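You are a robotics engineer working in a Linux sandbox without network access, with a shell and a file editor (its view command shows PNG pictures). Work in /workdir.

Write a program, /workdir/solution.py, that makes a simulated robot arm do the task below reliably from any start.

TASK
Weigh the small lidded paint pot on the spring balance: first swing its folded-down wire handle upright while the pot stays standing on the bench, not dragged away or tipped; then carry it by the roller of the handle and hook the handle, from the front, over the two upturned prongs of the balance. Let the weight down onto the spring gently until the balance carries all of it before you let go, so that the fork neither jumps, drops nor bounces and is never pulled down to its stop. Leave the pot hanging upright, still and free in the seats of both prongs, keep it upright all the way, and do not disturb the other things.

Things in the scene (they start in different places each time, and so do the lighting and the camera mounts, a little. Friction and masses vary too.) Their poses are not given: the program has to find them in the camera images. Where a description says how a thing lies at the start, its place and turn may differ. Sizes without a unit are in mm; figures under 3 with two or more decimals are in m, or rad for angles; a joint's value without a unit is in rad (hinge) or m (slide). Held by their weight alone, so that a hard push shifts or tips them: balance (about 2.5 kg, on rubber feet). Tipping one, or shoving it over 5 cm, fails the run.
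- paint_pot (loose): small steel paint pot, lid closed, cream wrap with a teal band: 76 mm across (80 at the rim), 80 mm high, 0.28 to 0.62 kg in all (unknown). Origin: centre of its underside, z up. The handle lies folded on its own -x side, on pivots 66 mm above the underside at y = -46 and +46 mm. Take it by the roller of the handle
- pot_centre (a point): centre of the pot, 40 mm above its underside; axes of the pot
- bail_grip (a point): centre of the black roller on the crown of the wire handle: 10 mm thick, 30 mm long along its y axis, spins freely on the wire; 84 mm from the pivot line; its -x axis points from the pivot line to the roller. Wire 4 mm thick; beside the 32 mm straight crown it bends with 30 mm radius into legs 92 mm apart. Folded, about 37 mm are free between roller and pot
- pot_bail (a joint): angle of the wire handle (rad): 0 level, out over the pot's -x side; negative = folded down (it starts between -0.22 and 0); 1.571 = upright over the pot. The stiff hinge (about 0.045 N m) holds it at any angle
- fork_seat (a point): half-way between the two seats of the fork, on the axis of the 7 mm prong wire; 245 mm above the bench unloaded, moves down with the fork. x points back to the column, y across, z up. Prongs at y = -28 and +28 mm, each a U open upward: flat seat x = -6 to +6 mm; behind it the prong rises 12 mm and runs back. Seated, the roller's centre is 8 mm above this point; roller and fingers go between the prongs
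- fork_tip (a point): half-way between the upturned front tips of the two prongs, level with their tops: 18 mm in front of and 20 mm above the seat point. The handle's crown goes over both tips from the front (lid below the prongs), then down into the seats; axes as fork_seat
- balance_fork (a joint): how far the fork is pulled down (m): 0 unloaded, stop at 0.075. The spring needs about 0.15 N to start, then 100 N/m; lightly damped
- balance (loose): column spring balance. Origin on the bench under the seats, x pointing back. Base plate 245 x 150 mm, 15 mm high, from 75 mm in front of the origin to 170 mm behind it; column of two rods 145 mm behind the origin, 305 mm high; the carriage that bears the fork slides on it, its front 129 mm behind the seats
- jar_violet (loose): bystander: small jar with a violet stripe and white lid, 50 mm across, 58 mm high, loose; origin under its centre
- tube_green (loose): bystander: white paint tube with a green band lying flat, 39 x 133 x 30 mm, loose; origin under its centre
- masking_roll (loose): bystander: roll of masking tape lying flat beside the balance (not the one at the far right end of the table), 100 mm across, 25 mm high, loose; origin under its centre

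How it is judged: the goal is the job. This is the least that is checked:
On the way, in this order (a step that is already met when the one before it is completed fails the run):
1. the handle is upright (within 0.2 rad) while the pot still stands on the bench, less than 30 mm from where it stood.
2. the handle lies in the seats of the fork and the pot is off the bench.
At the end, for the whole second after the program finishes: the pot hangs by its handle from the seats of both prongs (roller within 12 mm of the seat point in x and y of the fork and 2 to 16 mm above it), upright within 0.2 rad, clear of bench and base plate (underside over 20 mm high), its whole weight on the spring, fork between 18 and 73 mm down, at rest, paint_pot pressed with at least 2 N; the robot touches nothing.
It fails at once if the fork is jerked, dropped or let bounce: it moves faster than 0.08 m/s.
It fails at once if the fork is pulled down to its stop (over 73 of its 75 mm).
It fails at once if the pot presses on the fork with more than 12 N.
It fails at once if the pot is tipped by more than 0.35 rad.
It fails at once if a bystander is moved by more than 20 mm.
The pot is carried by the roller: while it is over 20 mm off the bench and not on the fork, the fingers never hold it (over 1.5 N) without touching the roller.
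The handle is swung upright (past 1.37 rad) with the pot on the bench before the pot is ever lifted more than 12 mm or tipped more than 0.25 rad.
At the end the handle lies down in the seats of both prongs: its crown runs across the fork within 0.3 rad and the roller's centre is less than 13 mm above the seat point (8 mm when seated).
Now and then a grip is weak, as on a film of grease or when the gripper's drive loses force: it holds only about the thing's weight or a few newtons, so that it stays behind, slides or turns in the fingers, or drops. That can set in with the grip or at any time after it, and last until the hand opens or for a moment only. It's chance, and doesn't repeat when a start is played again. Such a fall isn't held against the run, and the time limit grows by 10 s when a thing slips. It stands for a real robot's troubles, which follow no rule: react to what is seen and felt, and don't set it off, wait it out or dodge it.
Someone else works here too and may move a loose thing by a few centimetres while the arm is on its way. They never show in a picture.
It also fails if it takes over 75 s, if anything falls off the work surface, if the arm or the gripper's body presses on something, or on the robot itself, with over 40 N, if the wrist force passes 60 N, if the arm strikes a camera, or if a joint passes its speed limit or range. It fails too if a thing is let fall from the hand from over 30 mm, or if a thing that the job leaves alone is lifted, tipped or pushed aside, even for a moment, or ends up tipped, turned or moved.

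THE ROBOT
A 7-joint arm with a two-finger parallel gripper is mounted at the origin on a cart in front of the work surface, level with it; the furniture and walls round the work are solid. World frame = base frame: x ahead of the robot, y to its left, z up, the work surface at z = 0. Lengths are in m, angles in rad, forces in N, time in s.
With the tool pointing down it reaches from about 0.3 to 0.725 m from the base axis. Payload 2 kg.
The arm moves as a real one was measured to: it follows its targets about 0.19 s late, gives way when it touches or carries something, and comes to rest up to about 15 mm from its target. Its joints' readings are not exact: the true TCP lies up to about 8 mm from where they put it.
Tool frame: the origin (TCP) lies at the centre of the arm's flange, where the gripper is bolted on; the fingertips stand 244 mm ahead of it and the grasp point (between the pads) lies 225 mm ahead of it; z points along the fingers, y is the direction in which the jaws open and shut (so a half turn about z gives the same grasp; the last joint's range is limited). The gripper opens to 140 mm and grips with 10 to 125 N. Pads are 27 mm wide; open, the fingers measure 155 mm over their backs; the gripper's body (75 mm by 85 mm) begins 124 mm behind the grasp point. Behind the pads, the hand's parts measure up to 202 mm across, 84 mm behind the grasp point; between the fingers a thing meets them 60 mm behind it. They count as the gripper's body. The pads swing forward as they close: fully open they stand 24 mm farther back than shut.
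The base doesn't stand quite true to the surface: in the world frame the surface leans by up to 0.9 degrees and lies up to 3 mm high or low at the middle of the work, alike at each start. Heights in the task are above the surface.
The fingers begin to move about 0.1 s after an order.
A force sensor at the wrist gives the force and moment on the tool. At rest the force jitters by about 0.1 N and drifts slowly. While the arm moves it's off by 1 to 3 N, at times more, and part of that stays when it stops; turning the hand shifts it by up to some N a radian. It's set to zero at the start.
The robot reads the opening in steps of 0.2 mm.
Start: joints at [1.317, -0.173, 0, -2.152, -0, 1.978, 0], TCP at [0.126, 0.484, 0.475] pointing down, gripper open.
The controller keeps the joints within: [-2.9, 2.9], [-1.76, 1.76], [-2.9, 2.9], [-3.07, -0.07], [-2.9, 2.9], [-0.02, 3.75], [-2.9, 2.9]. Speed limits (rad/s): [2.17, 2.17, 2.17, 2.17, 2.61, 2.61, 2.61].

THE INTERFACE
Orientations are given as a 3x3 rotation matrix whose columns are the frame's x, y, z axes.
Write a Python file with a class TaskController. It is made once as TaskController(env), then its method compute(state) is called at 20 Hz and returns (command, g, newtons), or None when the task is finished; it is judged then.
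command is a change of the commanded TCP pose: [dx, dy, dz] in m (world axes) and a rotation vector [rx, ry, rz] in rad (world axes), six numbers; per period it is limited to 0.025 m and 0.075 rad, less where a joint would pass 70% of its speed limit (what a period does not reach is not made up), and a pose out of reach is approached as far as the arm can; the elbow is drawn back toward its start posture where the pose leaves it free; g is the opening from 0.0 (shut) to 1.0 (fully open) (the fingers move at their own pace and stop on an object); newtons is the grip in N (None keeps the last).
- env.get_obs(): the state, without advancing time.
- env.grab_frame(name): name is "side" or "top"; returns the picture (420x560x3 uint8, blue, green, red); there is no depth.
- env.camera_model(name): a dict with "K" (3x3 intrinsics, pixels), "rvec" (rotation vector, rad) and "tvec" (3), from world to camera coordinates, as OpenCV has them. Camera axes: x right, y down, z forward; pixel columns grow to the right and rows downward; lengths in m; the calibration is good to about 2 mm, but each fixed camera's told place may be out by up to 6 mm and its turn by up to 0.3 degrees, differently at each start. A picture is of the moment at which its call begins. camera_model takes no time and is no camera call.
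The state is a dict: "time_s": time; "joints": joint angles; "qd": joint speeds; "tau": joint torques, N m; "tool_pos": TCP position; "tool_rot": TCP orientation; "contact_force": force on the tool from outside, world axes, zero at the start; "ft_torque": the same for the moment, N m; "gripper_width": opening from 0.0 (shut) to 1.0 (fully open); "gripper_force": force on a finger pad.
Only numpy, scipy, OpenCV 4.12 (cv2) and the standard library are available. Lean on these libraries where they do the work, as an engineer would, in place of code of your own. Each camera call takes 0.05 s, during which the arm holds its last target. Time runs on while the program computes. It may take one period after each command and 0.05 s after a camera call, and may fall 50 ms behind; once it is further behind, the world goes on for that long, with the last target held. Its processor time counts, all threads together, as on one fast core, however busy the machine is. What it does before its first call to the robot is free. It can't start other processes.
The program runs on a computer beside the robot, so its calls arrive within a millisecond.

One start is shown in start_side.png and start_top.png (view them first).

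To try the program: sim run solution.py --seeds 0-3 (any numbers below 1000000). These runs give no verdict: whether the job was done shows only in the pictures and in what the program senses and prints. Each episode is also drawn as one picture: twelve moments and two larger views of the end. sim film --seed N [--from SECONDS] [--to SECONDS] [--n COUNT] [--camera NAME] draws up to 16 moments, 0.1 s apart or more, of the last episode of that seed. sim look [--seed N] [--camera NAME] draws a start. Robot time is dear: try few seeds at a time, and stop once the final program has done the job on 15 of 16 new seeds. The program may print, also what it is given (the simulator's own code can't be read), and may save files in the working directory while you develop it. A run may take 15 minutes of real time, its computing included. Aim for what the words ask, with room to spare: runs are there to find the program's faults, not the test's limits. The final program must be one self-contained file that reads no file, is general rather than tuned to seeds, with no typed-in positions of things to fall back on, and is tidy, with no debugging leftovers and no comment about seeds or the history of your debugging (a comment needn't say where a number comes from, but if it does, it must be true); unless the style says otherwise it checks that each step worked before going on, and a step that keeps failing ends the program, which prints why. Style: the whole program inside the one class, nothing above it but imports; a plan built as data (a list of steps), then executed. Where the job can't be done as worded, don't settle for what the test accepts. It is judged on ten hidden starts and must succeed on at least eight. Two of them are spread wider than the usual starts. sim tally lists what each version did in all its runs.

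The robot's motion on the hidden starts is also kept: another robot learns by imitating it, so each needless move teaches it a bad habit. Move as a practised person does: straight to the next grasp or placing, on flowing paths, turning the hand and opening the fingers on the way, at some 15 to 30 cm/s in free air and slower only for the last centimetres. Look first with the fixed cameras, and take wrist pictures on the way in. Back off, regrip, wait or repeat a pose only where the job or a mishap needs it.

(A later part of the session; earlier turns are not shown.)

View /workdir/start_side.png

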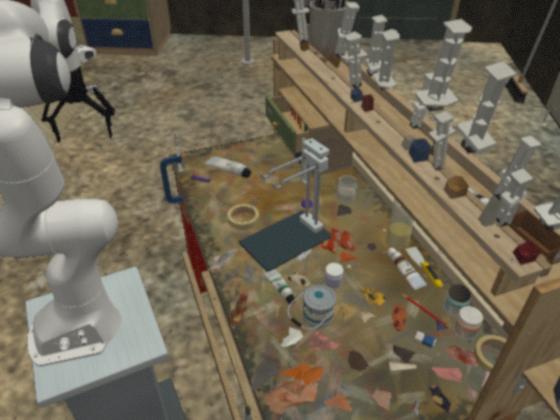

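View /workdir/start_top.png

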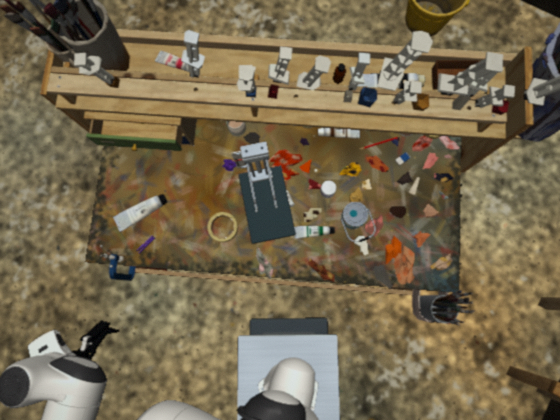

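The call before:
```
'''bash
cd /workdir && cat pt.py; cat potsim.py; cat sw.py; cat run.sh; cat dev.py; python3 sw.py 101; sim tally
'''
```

```text
from potsim import *
import io,contextlib,itertools,builtins
import solution;solution.print=lambda *a:None
test(TC,96)
from off import *
import armsim,math,sys
from armsim import *
from multiprocessing import Pool
d=pickle.load(open('data/s00.pkl','rb'))
class Pot:
    def __init__(s,m,mu,tq,a):
        s.m=m;s.mu=mu;s.tq=tq;s.x=0;s.z=.04-m*9.81/4e4;s.p=0;s.a=a;s.v=[0,0,0,0];s.I=m*.00095;s.anc=[-.038,.038];s.ha=a;s.mp=0;s.lift=0
    def step(s,hx,hz,vx,vz,T):
        fx=fz=0;n=25;h=T/n
        for i in range(n):
            X,Z=hx+vx*h*i,hz+vz*h*i;c,sn=math.cos(s.p),math.sin(s.p);v=s.v
            px,pz=.026*sn,.026*c;ux,uz=-math.cos(s.a),math.sin(s.a)
            rx,rz=s.x+px+.084*ux,s.z+pz+.084*uz;rvx=v[0]+v[2]*pz+.084*v[3]*uz;rvz=v[1]-v[2]*px-.084*v[3]*ux
            Fx=4000*(X-rx)+15*(vx-rvx);Fz=4000*(Z-rz)+15*(vz-rvz);fx+=Fx/n;fz+=Fz/n
            rel=s.a-s.p;t=8*(rel-s.ha)
            if abs(t)>s.tq:t=math.copysign(s.tq,t);s.ha=rel-t/8
            t+=.004*(v[3]-v[2]);gx,gz=Fx,Fz-s.m*9.81;M=Fx*pz-Fz*px+t;N0=0
            for k,e in enumerate((-.038,.038)):
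                cx,cz=e*c-.04*sn,-e*sn-.04*c;N=max(0,-2e4*(s.z+cz)-30*(v[1]-v[2]*cx)) if s.z+cz<0 else 0
                f=-1e4*(s.x+cx-s.anc[k])-15*(v[0]+v[2]*cz)
                if abs(f)>s.mu*N:f=math.copysign(s.mu*N,f);s.anc[k]=s.x+cx+f/1e4
                gx+=f;gz+=N;M+=f*cz-N*cx;N0+=N
            v[0]+=h*gx/s.m;v[1]+=h*gz/s.m;v[2]+=h*M/s.I;v[3]+=h*(.084*(Fx*uz-Fz*ux)-t)/2e-4
            s.x+=h*v[0];s.z+=h*v[1];s.p+=h*v[2];s.a+=h*v[3]
        s.mp=max(s.mp,abs(s.p));s.N=N0;return fx,fz
class CArm(Arm):
    pot=None;F=np.zeros(3)
    def step(s):
        T,J=fk(s.q);M=mass(s.q)+s.arm*np.eye(7);K=np.diag(KQ)+J.T*(KX*np.repeat([s.ks,s.kr],3))@J;D=(np.diag(DQ)+J.T*DX@J)*s.ds
        h=.005;A=np.linalg.inv(M+h*D/2);Jg=J[:3]+np.cross(J[3:].T,T[:3,2]*.225).T;g0=T[:3,3]+T[:3,2]*.225;q0=s.q
        ht=np.array([a for a,_ in s.H]);hq=np.array([b for _,b in s.H]);Al=A.tolist();fr=s.fr.tolist()
        for i in range(10):
            if s.pot:
                g=g0+Jg@(s.q-q0)-s.o;v=Jg@s.v;fx,fz=s.pot.step(g@s.fw,g[2],v@s.fw,v[2],h);s.F=-fx*s.fw-[0,0,fz]
            te=Jg.T@s.F+s.bias;s.t+=h;j=np.searchsorted(ht,s.t-s.dl)
            qc=hq[-1] if j>=len(ht) else hq[j-1]+(hq[j]-hq[j-1])*(s.t-s.dl-ht[j-1])/(ht[j]-ht[j-1])
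            v=s.v+h*A@(K@(qc-s.q-s.v*h/2)-D@s.v+te+s.f)
            for it in range(3):
                for k in range(7):
                    n=min(max(s.f[k]-v[k]/(h*Al[k][k]),-fr[k]),fr[k]);v+=h*A[k]*(n-s.f[k]);s.f[k]=n
            s.q=s.q+h*(v+s.v)/2;s.v=v
        s.speed=np.linalg.norm(Jg@s.v)
def one(arg):
    k,cls=arg;r=np.random.default_rng(k);u=lambda n=None:r.uniform(-1,1,n)
    class T(cls):
        def _look(s,n): a.step();return None
        def _survey(s): s.pot_found=s.balance_found=True;yield
        def _watch_approach(s,v):pass
        def _follow_lid(s,v): s.mean[s.POT][:2]=p[:2]+a.fw[:2]*(a.pot.x+.04*a.pot.p);return abs(a.pot.p)<.2
        def _perform(s,step): s.ph=step['name'];yield from super()._perform(step)
    class E(Env):
        def get_obs(s): return dict(a.obs(),contact_force=a.F+s.n,gripper_width=s.w/.14,gripper_force=30.*(s.w<.009))
    a=CArm([1.317,-.171,0,-2.152,0,1.978,0],np.array([.7,.9,.95,.87,.7,.65,.3])*(1+.15*u(7)),.07,.063,1,.87,1.15,.047,np.r_[0,1,0,-.4,0,0,0]*(1+.3*u()))
    e=E({n:d[n+'_cam'] for n in('side','top')});e.w=.14;e.n=np.zeros(3);c=T(e);c.plan=c.plan[:4];slow=np.zeros(3);b=u(3)*.25
    p=np.array([.53+.08*u(),.25*u(),0,0,0,.55*u()-.1,-.11+.11*u()]);c.mean[c.POT]=p;c.mean[c.BALANCE]=[.6,-.6,0,0,0,0,0]
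    m=.275 if k%8 else .62;mu=.65+.35*u();tq=.049*(1+.1*u());at=None
    while 1:
        x=c.compute(e.get_obs())
        if x is None:break
        a.command(x[0]);e.w=max(x[1]*.14,.0085)
        if c.ph=='swing' and not a.pot:
            a0=p[6]+.03*u();a.pot=Pot(m,mu,tq,a0);a.fw=c._turn(p[5])[:,0];a.o=(fk(a.q)[0]@[0,0,.225,1])[:3]-(-.084*np.cos(a0)*a.fw+[0,0,.066+.084*np.sin(a0)]);t0=a.t
        a.step();slow=.8*slow+.6*r.normal(size=3);e.n=b+(slow*2.5+r.normal(size=3)*2.5)*a.speed+r.normal(size=3)*.08
        if a.pot and at is None and a.pot.a-a.pot.p>1.371:at=a.pot.N
    P=a.pot;return m,mu,tq,P.mp,P.p,P.x*1e3,P.a-P.p-1.571,-1 if at is None else at,a.t-t0
def test(cls,n=48):
    with Pool(4) as Pl:R=np.array(Pl.map(one,[(k,cls) for k in range(n)]))
    print(cls.__name__,'tip pct50/90/max',np.percentile(R[:,3],[50,90,100]).round(3),'n>.1',(R[:,3]>.1).sum(),'end tip',abs(R[:,4]).max().round(3),'slide',R[:,5].min().round(1),R[:,5].max().round(1),'handle',R[:,6].min().round(3),R[:,6].max().round(3),'Nmin',R[:,7].min().round(2),'T',R[:,8].mean().round(2),R[:,8].max().round(1),flush=True);return R
if __name__=='__main__':R=test(TC);print(R[np.argsort(-R[:,3])[:6]])
from off import *
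from scipy.ndimage import gaussian_filter1d as gf
import sys
for s in sys.argv[1:]:
    L,Fr,C,fits=pickle.load(open(f'logs/r{s}.pkl','rb'));c=TC(Env(C));S=[l for l in L if l['ph']=='swing'];g=lambda k:np.array([l[k] for l in S]);c.mean=S[0]['mean'];R=c._turn(S[0]['goal'][3])
    h=(g('hand')-g('hand')[0]+c._roller()-c._pivot())@R;a=np.arctan2(h[:,2],-h[:,0]);F=gf(g('contact_force')@R,2,axis=0);M0=np.mean([l['ft_torque'] for l in L if l['ph']=='grip'][:3],0);M=gf((g('ft_torque')-M0)@R,1,axis=0)
    A=np.radians([0,15,30,40,50,60,70,80,87]);I=lambda y:np.interp(A,np.maximum.accumulate(a),y).round(1)
    print(s,'dr',I(1e3*(np.hypot(h[:,0],h[:,2])-.084)),'C',I(-F[:,0]*np.cos(a)+F[:,2]*np.sin(a)),'Ft',I(-F[:,0]*np.sin(a)-F[:,2]*np.cos(a)),'FxM',I(M[:,1]/.26))
python3 mkdev.py $2; sim run dev.py --seeds $1 > log.txt; cat log.txt; python3 - <<'P'
import re,os
for s,k in re.findall(r'seed (\d+):[^\n]*\n(?:(?!seed ).*\n)*?\s*ID (\d+)',open('log.txt').read()):
    if os.path.exists(f'logs/{k}.pkl'):os.rename(f'logs/{k}.pkl',f'logs/r{s}.pkl')
P
from collections import Counter, deque

import cv2
import numpy as np
from scipy.interpolate import BSpline
from scipy.spatial.transform import Rotation


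class TaskController:
    """Raises the handle of a paint pot and hangs the pot on a spring balance.

    One Gaussian estimate holds the poses of pot and balance together with the errors of the
    cameras and of the joint readings; outlines of pot, balance, wrist and fingers update it.
    Places are in the bench frame (z = 0 on the surface), in m, rad, N and s. A hand pose is
    (x, y, z of the grasp point, heading of the jaws, lean about the roller).
    """

    PERIOD = 0.05
    MAX_FAILURES = 4
    UP = np.array([0.0, 0.0, 1.0])

    # Arm: link twist in quarter turns, link length and link offset; then its compliance.
    LINKS = [(0, 0, 0.333), (-1, 0, 0), (1, 0, 0.316), (1, 0.0825, 0),
             (-1, -0.0825, 0.384), (1, 0, 0), (1, 0.088, 0.107)]
    JOINT_STIFFNESS = np.array([40.0, 30, 50, 25, 35, 25, 10])
    JOINT_DAMPING = np.array([4.6, 7.0, 5.8, 5.8, 3.5, 2.3, 1.2])
    JOINT_FRICTION = np.array([0.56, 0.84, 0.88, 0.81, 0.67, 0.6, 0.3])
    TOOL_STIFFNESS = np.repeat([400.0, 15.0], 3)
    TOOL_DAMPING = np.repeat([43.0, 2.3], 3)
    TOOL_MASS = np.array([5.0, 5.0, 7.0])
    ARM_DELAY = 0.118
    YIELD = 0.004  # speed per newton at which the hand gives way in contact
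    DESCENT_OFFSET = 0.1  # what the unloaded force sensor typically reads after a slow descent
    # Five-tap filters that give smoothed value, rate and acceleration of the goal.
    TAPS = np.array([[1, 4, 6, 4, 1], [1, 2, 0, -2, -1], [1, 0, -2, 0, 1]]) / np.array(
        [[16], [8 * PERIOD], [4 * PERIOD ** 2]])

    # The surface in the robot's frame: lean (rotation vector) and height under the base.
    BENCH_LEAN, BENCH_HEIGHT = (-0.0109, 0.001, 0.0), 0.002

    # Hand.
    GRASP, FINGERTIP, STROKE = 0.225, 0.244, 0.14
    PAD_HALF_WIDTH, PAD_THICKNESS = 0.0135, 0.0068
    # The wrist's cap is an ellipse; given in the tool frame with the last joint at zero.
    CAP_CENTRE, CAP_RADII = (-0.0013, 0.0, -0.185), (0.0318, 0.0329)
    OPEN_WIDTH, RELEASE_WIDTH, GRIP_FORCE = 0.036, 0.024, 30.0

    # Pot.
    LID_RADIUS, LID_HEIGHT, PIVOT_HEIGHT, BAIL = 0.0405, 0.078, 0.066, 0.084
    SPOT_CENTRE, SPOT_RADIUS = (0.004, 0.0062), 0.0108
    ROLLER, UPRIGHT, MEAN_WEIGHT = 0.01, np.pi / 2, 4.4

    # Swing: push along the handle (negative pulls) against the handle's lean from upright.
    SWING_LEANS, SWING_PUSHES = (0.0, 0.15, 0.3, 0.5), (1.5, 2.5, 2.5, -1.2)
    SWING_TIME, SWING_YIELD, SWING_COMPLIANCE = 1.15, 0.003, 0.0015  # s/rad, m/s per N, m/N

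    # Balance.
    SEAT_HEIGHT, SEATED_ROLLER, SPRING, PRELOAD = 0.245, 0.253, 100.0, 0.15
    SEAT_TOLERANCE, DEEPEST = 0.009, 0.066
    PLATE, PLATE_TOP, PLATE_BOTTOM = (-0.075, 0.17, 0.075), 0.015, 0.0075
    HEAD, HEAD_TOP = (0.1283, 0.1617, 0.0374), 0.3

    # Collision models: boxes (low corner, high corner) of the balance, and spheres (along the
    # jaws, along the roller, above the grasp point, radius) of the hand and the carried pot.
    BALANCE_BOXES = np.array([[[-0.022, -0.032, 0.24], [0.13, 0.032, 0.266]],
                              [[0.125, -0.04, 0.0], [0.17, 0.07, 0.31]],
                              [[-0.075, -0.075, 0.0], [0.17, 0.075, 0.015]]])
    HAND_SPHERES = np.array([[0.018, 0, 0, 0.018], [-0.018, 0, 0, 0.018],
                             [0.025, 0, 0.05, 0.027], [-0.025, 0, 0.05, 0.027],
                             [0.045, 0, 0.11, 0.032], [-0.045, 0, 0.11, 0.032],
                             [0, 0, 0.16, 0.052], [0, 0, 0.22, 0.055], [0.06, 0, 0.2, 0.04]])
    POT_SPHERES = np.array([[0, 0.036, -0.02, 0.015], [0, -0.036, -0.02, 0.015],
                            [0.022, 0, -0.092, 0.02], [-0.022, 0, -0.092, 0.02],
                            [0, 0.026, -0.092, 0.02], [0, -0.026, -0.092, 0.02],
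                            [0, 0, -0.115, 0.04]])

    # Layout of the estimate. A thing's pose is (x, y, z, roll, pitch, yaw, joint). SHIFT is an
    # image shift that takes up the bias of a single outline and is forgotten afterwards.
    CAMERA = {"side": slice(0, 6), "top": slice(6, 12)}
    JOINTS, POT, BALANCE = slice(12, 19), slice(19, 26), slice(26, 33)
    SHIFT = {"side": slice(33, 35), "top": slice(35, 37)}
    X, Y, Z, ROLL, PITCH, YAW, JOINT = range(7)
    SHIFT_SIGMA, PROBE_SIGMA = 0.3, 0.5
    # Uncertainty of a thing's pose before a look, by its situation.
    STANDING = np.array([0.05, 0.05, 3e-4, 1e-3, 1e-3, 0.3, 0.3])
    UNLOADED = np.array([0.05, 0.05, 3e-4, 1e-3, 1e-3, 0.3, 1e-4])
    LOOSE = np.array([0.05, 0.05, 0.02, 0.1, 0.1, 0.3, 0.3])
    NUDGED = np.array([0.01, 0.01, 3e-4, 1e-3, 1e-3, 0.02, 0.3])
    MOVED = np.array([0.05, 0.05, 3e-4, 1e-3, 1e-3, 0.3, 0.01])
    HANGING = np.array([0.004, 0.002, 0.02, 0.02, 0.02, 0.05, 0.05])

    # Outline probes: the colour channel (blue, blue minus red, darkness) each kind looks at,
    # and its three taps across the outline (offsets in pixels, weights).
    CHANNELS = np.array([[1.0, 0, 0], [1, 0, -1], [0, -0.5, -0.5]])
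    BRIGHT_EDGE, COOL_EDGE, DARK_EDGE, BRIGHT_LINE, DARK_LINE, ANY_LINE = range(6)
    PROBE_CHANNEL = np.array([0, 1, 2, 0, 2, 0])
    PROBE_OFFSETS = np.array([[-0.75, 0, 0.75]] * 3 + [[-2, 0, 2]] * 3)
    PROBE_WEIGHTS = np.array([[1, 0, -1]] * 3 + [[-0.5, 1, -0.5]] * 3)

    def __init__(self, env):
        self.env = env
        # Each step acts, under a guard asked every period, and is then checked. A guard or check
        # returns what is wrong, or None. A remedy returns the name of the step to go on with.
        self.plan = [
            dict(name="survey", act=self._survey, check=self._check_found, remedy=self._clear_view),
            dict(name="reach", act=self._reach, guard=self._guard_free, check=self._check_arrived,
                 remedy=self._let_go),
            dict(name="grip", act=self._grip, check=self._check_firm, remedy=self._regrip),
            dict(name="swing", act=self._swing, guard=self._check_firm, check=self._check_upright,
                 remedy=self._regrip),
            dict(name="carry", act=self._carry, guard=self._guard_load, check=self._check_carried,
                 remedy=self._back_out),
            dict(name="lower", act=self._lower, guard=self._guard_load, check=self._check_seated,
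                 remedy=self._back_out),
            dict(name="release", act=self._release, check=self._check_open),
            dict(name="withdraw", act=self._withdraw, check=self._guard_free),
            dict(name="verify", act=self._verify, check=self._check_hanging,
                 remedy=self._look_again),
        ]
        self.bench = np.eye(4)
        self.bench[:3, :3] = Rotation.from_rotvec(self.BENCH_LEAN).as_matrix()
        self.bench[2, 3] = self.BENCH_HEIGHT
        self.cameras = {name: self._camera(env.camera_model(name)) for name in self.CAMERA}
        camera_sigma = np.repeat([0.0025, 0.003], 3)
        self.mean = np.zeros(37)
        self.cov = np.diag(np.r_[camera_sigma, camera_sigma, [0.003] * 7, self.STANDING,
                                 self.UNLOADED, [self.SHIFT_SIGMA] * 4] ** 2)
        self.steps = None
        self.forces = deque(maxlen=6)
        self.opening = self.STROKE
        self.pot_found = self.balance_found = self.pot_hangs = self.pot_still = False
        self.tipped = self.balanced = False
        self.disturbed = False  # after a mishap the pot and its handle may stand anyhow
        self.airborne = False
        self.lean = 0.0
        # How the pot sits in the hand: its turn from the jaws' heading, and the roller's offset.
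        self.hold_yaw = self.hold_across = self.hold_up = 0.0
        self.pickup = None
        self.dragged = self.weight = self.seat_error = 0.0

    # ------------------------------------------------------------------ running the plan

    def compute(self, state):
        self._sense(state)
        self.forces.append(state["contact_force"])
        if self.steps is None:
            self._start_tracking()
            self.steps = self._execute()
        try:
            next(self.steps)
        except StopIteration:
            return None
        self._sense(self.env.get_obs())
        return self._track_goal(), self.opening / self.STROKE, self.GRIP_FORCE

    def _execute(self):
        """Works through the plan; after a failed step, recovers and takes the plan up again."""
        names = [step["name"] for step in self.plan]
        failures = Counter()
        index = 0
        while index < len(self.plan):
            step = self.plan[index]
            problem = yield from self._perform(step)
            if problem is None:
                index += 1
                continue
            failures[step["name"]] += 1
            print(f"{self.now:.1f} s: {step['name']} failed: {problem}")
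            if failures[step["name"]] >= self.MAX_FAILURES:
                print(f"Giving up: {step['name']} keeps failing: {problem}")
                return
            if self._guard_free():
                self.goal[:3] = self.hand
            self.speed, self.trimming = 0.0, True
            if "remedy" in step:
< truncated lines 263-994 >
..., offsets, trust = [], [], []
            for view in views:
                pixels, normals, kinds = self._probes(estimate + nudges, view, outline)
                slopes.append(((pixels[1:] - pixels[0]) * normals[0]).sum(axis=-1).T / 1e-5)
                offset, weight = self._measure(view, pixels[0], normals[0], kinds, reach)
                offsets.append(offset)
                trust.append(weight)
            borders = np.cumsum([len(offset) for offset in offsets])[:-1]
            slopes, offsets, trust = np.vstack(slopes), np.hstack(offsets), np.hstack(trust)
            residuals = offsets
            for _ in range(4):
                weights = trust / (self.PROBE_SIGMA * (1 + (residuals / (0.4 * reach)) ** 2)) ** 2
                hessian = information + slopes.T * weights @ slopes
                step = np.linalg.solve(hessian, slopes.T @ (weights * offsets)
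                                       + information @ (mean - estimate))
                residuals = offsets - slopes @ step
            estimate += step
        agreeing = trust * (abs(residuals) < 0.7)
        shares = np.array([part.mean() for part in np.split(agreeing, borders)])
        return (estimate, np.linalg.inv(hessian)), shares

    def _loosen(self, part, sigma, value=None):
        """The present estimate with a part of it forgotten, as (mean, covariance)."""
        return self._forget((self.mean, self.cov), part, sigma, value)

    @staticmethod
    def _forget(belief, part, sigma, value=None):
        mean, cov = belief[0].copy(), belief[1].copy()
        cov[part, :] = cov[:, part] = 0
        cov[part, part] = np.diag(np.square(sigma))
        if value is not None:
            mean[part] = value
        return mean, cov

    def _adopt(self, belief):
        shifts = slice(self.BALANCE.stop, None)
        self.mean, self.cov = self._forget(belief, shifts, [self.SHIFT_SIGMA] * 4, 0.0)

    # ------------------------------------------------------------------ finding and watching

    def _plan_view(self, view, height, cell):
        """The picture laid flat on a level plane within the arm's reach.

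        Returns the grid of places, their greyness against the brown bench, and their tealness.
        """
        x, y = np.meshgrid(np.arange(0.24, 0.84, cell), np.arange(-0.54, 0.54, cell), indexing="ij")
        grid = np.dstack([x, y, np.full_like(x, height)])
        pixels = self._project(self.mean[None], view, grid[None])[0].astype(np.float32)
        blue, green, red = cv2.split(cv2.remap(view["image"], pixels, None, cv2.INTER_LINEAR))
        total = blue + green + red + 30
        warmth = (red - blue) / total
        grey = np.clip((np.median(warmth[::4, ::4]) - 0.06 - warmth) / 0.07, 0, 1)
        return grid, grey, (green - red) / total

    def _find_balance(self, views):
        """Finds the grey rectangle of the base plate, then fits the whole outline."""
        cell, (near, far, half) = 0.006, self.PLATE
        flats = [self._plan_view(view, self.PLATE_TOP, cell) for view in views]
        grid, grey = flats[0][0], sum(flat[1] for flat in flats)
        x, y = np.mgrid[-29:30, -29:30] * cell
        matches = []
        for yaw in np.arange(-1.0, 1.01, 0.07):
            outside = np.maximum(abs(x * np.cos(yaw) + y * np.sin(yaw)) - (far - near) / 2,
                                 abs(y * np.cos(yaw) - x * np.sin(yaw)) - half)
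            plate, border = outside < 0, (outside > 0) & (outside < 0.02)
            score = cv2.filter2D(grey, -1, plate / plate.sum() - border / border.sum())
            centre = grid.reshape(-1, 3)[np.argmax(score)]
            matches.append((score.max(), centre - self._turn(yaw)[:, 0] * (far + near) / 2, yaw))
        _, origin, yaw = max(matches, key=lambda match: match[0])
        prior = self._loosen(self.BALANCE, self.UNLOADED, [*origin[:2], 0, 0, 0, yaw, 0])
        guess = self._align(prior[0], views, self._balance_outline, 6)
        belief, shares = self._fit(prior, guess, views, self._balance_outline)
        if shares.min() > 0.45:
            self._adopt(belief)
        return shares.min() > 0.45

    def _spot_score(self, view):
        """How much each place looks like a teal spot on a grey lid; also returns the places."""
        grid, grey, teal = self._plan_view(view, self.LID_HEIGHT, 0.003)
        radius = np.hypot(*np.mgrid[-10:11, -10:11]) * 0.003
        spot, ring = radius < 0.009, (radius > 0.017) & (radius < 0.029)
        lead = cv2.filter2D(teal, -1, spot / spot.sum()) - cv2.dilate(teal, ring.astype(np.uint8))
        score = np.maximum(lead, 0) * cv2.filter2D(grey, -1, ring / ring.sum())
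        return cv2.GaussianBlur(cv2.dilate(score, np.ones((7, 7))), (0, 0), 1.5), grid

    def _find_pot(self, views):
        """Finds the lid, then the turn of the pot and the angle of its handle."""
        scores, grids = zip(*map(self._spot_score, views))
        place = grids[0].reshape(-1, 3)[np.argmax(sum(scores))]
        prior = self._loosen(self.POT, self.LOOSE if self.disturbed else self.STANDING,
                             [*place[:2], 0, 0, 0, 0, 0])
        # On the bare bench the top view places the lid, even if the balance hides it from the side.
        needed = views if self.disturbed else views[-1:]
        guess = self._align(prior[0], needed, self._rim_outline, 9)
        belief, shares = self._fit(prior, guess, needed, self._rim_outline)
        if shares.min() < 0.45 or belief[0][self.POT][self.Z] > 0.03:
            return False
        swings = np.arange(-0.25, 3.4 if self.disturbed else 0.1, 0.08)
        return self._fit_handle(prior, belief[0], views, np.pi, swings)

    def _find_handle(self, view):
        """For a pot that stands where it stood, one view tells the angle of the handle."""
        stood = self.mean[self.POT].copy()
        prior = self._loosen(self.POT, self.NUDGED)
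        guess = self._align(prior[0], [view], self._rim_outline, 4)
        belief, shares = self._fit(prior, guess, [view], self._rim_outline)
        if shares[0] < 0.6 or np.linalg.norm((belief[0][self.POT] - stood)[:2]) > 0.01:
            return False
        return self._fit_handle(prior, belief[0], [view], 0.0, np.arange(-0.7, 0.4, 0.05))

    def _fit_handle(self, prior, guess, views, turn, swings):
        """Tries turns of the pot up to `turn` and these swings of the handle, and fits the best."""
        yaw, joint = self.POT.start + self.YAW, self.POT.start + self.JOINT
        guess = self._search(guess, views, self._pot_outline,
                             {yaw: np.arange(-turn, turn + 0.01, 0.07), joint: swings})
        prior[0][[yaw, joint]] = guess[[yaw, joint]]
        belief, shares = self._fit(prior, guess, views, self._pot_outline)
        if shares.max() > 0.5:
            self._adopt(belief)
        return shares.max() > 0.5

    def _moved(self, part, sigma, outline, view):
        """(prior, belief) for the new place if the outline is found some way off, else None."""
        if self._in_place(outline, view):
            return None
        prior = self._loosen(part, sigma)
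        guess = self._align(prior[0], [view], outline, 30, stride=1.5)
        guess = self._fit(prior, guess, [view], outline)[0][0]
        belief, shares = self._fit(prior, guess, [view], outline)
        far = np.linalg.norm((belief[0] - self.mean)[part][:2]) > 0.006
        return (prior, belief) if far and shares[0] > 0.5 else None

    def _in_place(self, outline, view):
        pixels, normals, kinds = self._probes(self.mean[None], view, outline)
        offsets, trust = self._measure(view, pixels[0], normals[0], kinds, 2.0)
        return np.mean(trust * (abs(offsets) < 0.8)) > 0.6

    def _watch_hand(self, view):
        if view["name"] == "side" and view["width"] > self.OPEN_WIDTH + 0.005:
            return
        guess = self._align(self.mean, [view], self._hand_outline, 6)
        belief, shares = self._fit((self.mean, self.cov), guess, [view], self._hand_outline)
        change = belief[0] - self.mean
        if shares[0] > 0.55 and change @ np.linalg.solve(self.cov, change) < 25:
            self._adopt(belief)

    def _watch_balance(self, view):
        """Follows the balance; tells whether it has been moved."""
        moved = view["name"] == "side" and self._moved(
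            self.BALANCE, self.UNLOADED, self._balance_outline, view)
        if moved:
            self._adopt(moved[1])
        return bool(moved)

    def _watch_pot(self, view):
        """Follows the standing pot; tells whether it has been moved."""
        moved = view["name"] == "side" and self._moved(
            self.POT, self.MOVED, self._rim_outline, view)
        return bool(moved) and self._fit_handle(moved[0], moved[1][0], [view], 0.56, [0.0])

    def _watch_approach(self, view):
        self._watch_hand(view)
        balance_moved = self._watch_balance(view)
        on_the_way = np.linalg.norm((self.goal[:3] - self._roller())[:2]) > 0.03
        return self._watch_pot(view) or (balance_moved and on_the_way)

    def _follow_lid(self, view):
        """Updates the place of the pot while the hand is at its handle; tells if it stands."""
        prior = self._loosen(self.POT, self.NUDGED)
        guess = self._align(prior[0], [view], self._lid_outline, 8)
        belief, shares = self._fit(prior, guess, [view], self._lid_outline)
        if shares[0] > 0.5:
            self.mean[self.POT][:2] = belief[0][self.POT][:2]
        return shares[0] > 0.5

    def _fit_hanging(self, view, roller, yaw, reach):
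        """Fits the lid of a pot whose roller is about at this place; None if it is not there."""
        yaw += self.hold_yaw
        pose = [*(roller - (self.PIVOT_HEIGHT + self.BAIL) * self.UP), 0, 0, yaw, self.UPRIGHT]
        prior = self._loosen(self.POT, self.HANGING, pose)
        guess = self._search(prior[0], [view], self._lid_outline, {
            self.POT.start + self.Z: np.arange(-reach, reach, 0.002),
            self.POT.start + self.X: np.arange(-0.008, 0.0081, 0.002)})
        belief, shares = self._fit(prior, guess, [view], self._lid_outline)
        return belief[0] if shares[0] > 0.5 else None

    def _watch_slide(self, view):
        """Notes, and returns, how far the roller has clearly slid down the pads (negative)."""
        flange = self._flange(self.mean[None], view["joints"])[0]
        roller = (flange @ [self.hold_across, 0, self.GRASP, 1])[:3] + self.hold_up * self.UP
        seen = self._fit_hanging(view, roller, np.arctan2(flange[1, 1], flange[0, 1]), 0.026)
        if seen is None:
            return 0.0
        slid = seen[self.POT][self.Z] + self.PIVOT_HEIGHT + self.BAIL - roller[2]
        slid = slid if slid < -0.006 else 0.0
        self.hold_up += slid
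        return slid

    def _watch_carry(self, view):
        self._watch_hand(view)
        if view["name"] == "side":
            self._watch_slide(view)
        return self._watch_balance(view)

    def _see_hanging(self, view):
        """Pixel of the lid's centre if the pot hangs under the seats, else None."""
        balance = self.mean[self.BALANCE]
        roller = balance[:3] + (self.SEATED_ROLLER - 0.045) * self.UP
        seen = self._fit_hanging(view, roller, balance[self.YAW], 0.03)
        if seen is None or np.linalg.norm(seen[self.POT][:2] - roller[:2]) > 0.015:
            return None
        return self._probes(seen[None], view, self._rim_outline)[0][0].mean(axis=0)

import pickle,time
Base=TaskController
np.set_printoptions(suppress=True,precision=4,linewidth=200)
class TaskController(Base):
    def __init__(s,env):
        super().__init__(env);s.L=[];s.Fr=[];s.ph='';s.C={n:env.camera_model(n) for n in s.CAMERA};s.id='%06d'%(abs(s.C['top']['tvec'][2])*1e9%1e6);s.fits=[];print('ID',s.id)
    def _perform(s,step):
        s.ph=step['name'];r=yield from super()._perform(step)
        x={'survey':lambda:(s.mean[s.POT],s.mean[s.BALANCE][[0,1,5]]),'grip':lambda:np.r_[s.hold_across,s.hold_up,s.lean,s.hold_yaw],'swing':lambda:('drag %.4f'%s.dragged,'up %.4f lean %.3f'%(s.hold_up,s._handle_lean())),'carry':lambda:'W %.2f hold %.4f'%(s.weight,s.hold_up),
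           'lower':lambda:('W %.2f seat %.4f'%(s.weight,s.seat_error),s._in_balance_frame(s.hand),s._force(6)),'verify':lambda:s._force(6)}
        try:print(' %.1f'%s.now,s.ph,x[s.ph]() if s.ph in x else '')
        except Exception as e:print(s.ph,e)
        s.ph='rec';return r
    def _look(s,n):
        st=s.env.get_obs();v=super()._look(n);s.Fr.append((n,s.ph,st,v['image'].astype(np.uint8),s.mean.copy()));return v
    def _fit(s,p,g,V,o):
        r=super()._fit(p,g,V,o);s.fits.append((len(s.Fr)-1,s.ph,o.__name__,[v['name'] for v in V],r[1],r[0][0]));return r
    def tamper(s,r):return r
    def compute(s,st):
        try:r=super().compute(st)
        except Exception:
            import traceback;print(traceback.format_exc());r=None
        if r is None:pickle.dump((s.L,s.Fr,s.C,s.fits),open('/workdir/logs/%s.pkl'%s.id,'wb'));return r
        s.L.append(dict(s.state,ph=s.ph,goal=s.goal.copy(),hand=s.hand.copy(),due=s._smooth_goal(s.now-s.ARM_DELAY)[0],cmd=r[0],g=r[1],trim=s.trim.copy(),mean=s.mean.copy()))
        return s.tamper(r)
101 dr [0.4 1.  1.6 2.2 2.2 1.9 1.7 1.5 1.4] C [-0.8 -1.  -1.4 -1.3 -0.3  3.1  4.6  3.5  2.1] Ft [1.1 1.  1.1 0.9 0.8 0.8 0.8 0.4 0.5] FxM [-1.1 -0.7 -0.8 -0.7 -0.2  2.3  3.   1.4  0.8]
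versions 1-6: 30 runs
version 7, dev.py: 1 runs, on seeds 20; peak wrist force 6 N, highest fall 614 mm, largest shift of a thing to be left alone 0 mm
version 8, dev.py: 1 runs, on seeds 21; peak wrist force 6 N, highest fall 98 mm, largest shift of a thing to be left alone 0 mm
version 9, dev.py: 1 runs, on seeds 22; peak wrist force 8 N, highest fall 0 mm, largest shift of a thing to be left alone 0 mm
version 10, dev.py: 1 runs, on seeds 23; peak wrist force 31 N, highest fall 0 mm, largest shift of a thing to be left alone 0 mm
version 11, dev.py: 1 runs, on seeds 22; peak wrist force 8 N, highest fall 0 mm, largest shift of a thing to be left alone 0 mm
version 12, dev.py: 1 runs, on seeds 23; peak wrist force 6 N, highest fall 0 mm, largest shift of a thing to be left alone 0 mm
version 13, dev.py: 1 runs, on seeds 24; peak wrist force 7 N, highest fall 580 mm, largest shift of a thing to be left alone 0 mm
version 14, dev.py: 1 runs, on seeds 21; peak wrist force 6 N, highest fall 97 mm, largest shift of a thing to be left alone 0 mm
version 15, dev.py: 1 runs, on seeds 25; peak wrist force 7 N, highest fall 12 mm, largest shift of a thing to be left alone 0 mm
version 16, dev.py: 1 runs, on seeds 10; peak wrist force 5 N, highest fall 54 mm, largest shift of a thing to be left alone 0 mm
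version 17, dev.py: 8 runs, on seeds 100-107; peak wrist force 7 N, highest fall 0 mm, largest shift of a thing to be left alone 0 mm
version 18, dev.py: 1 runs, on seeds 101; peak wrist force 6 N, highest fall 0 mm, largest shift of a thing to be left alone 0 mm
The program as it stands hasn't run.
```

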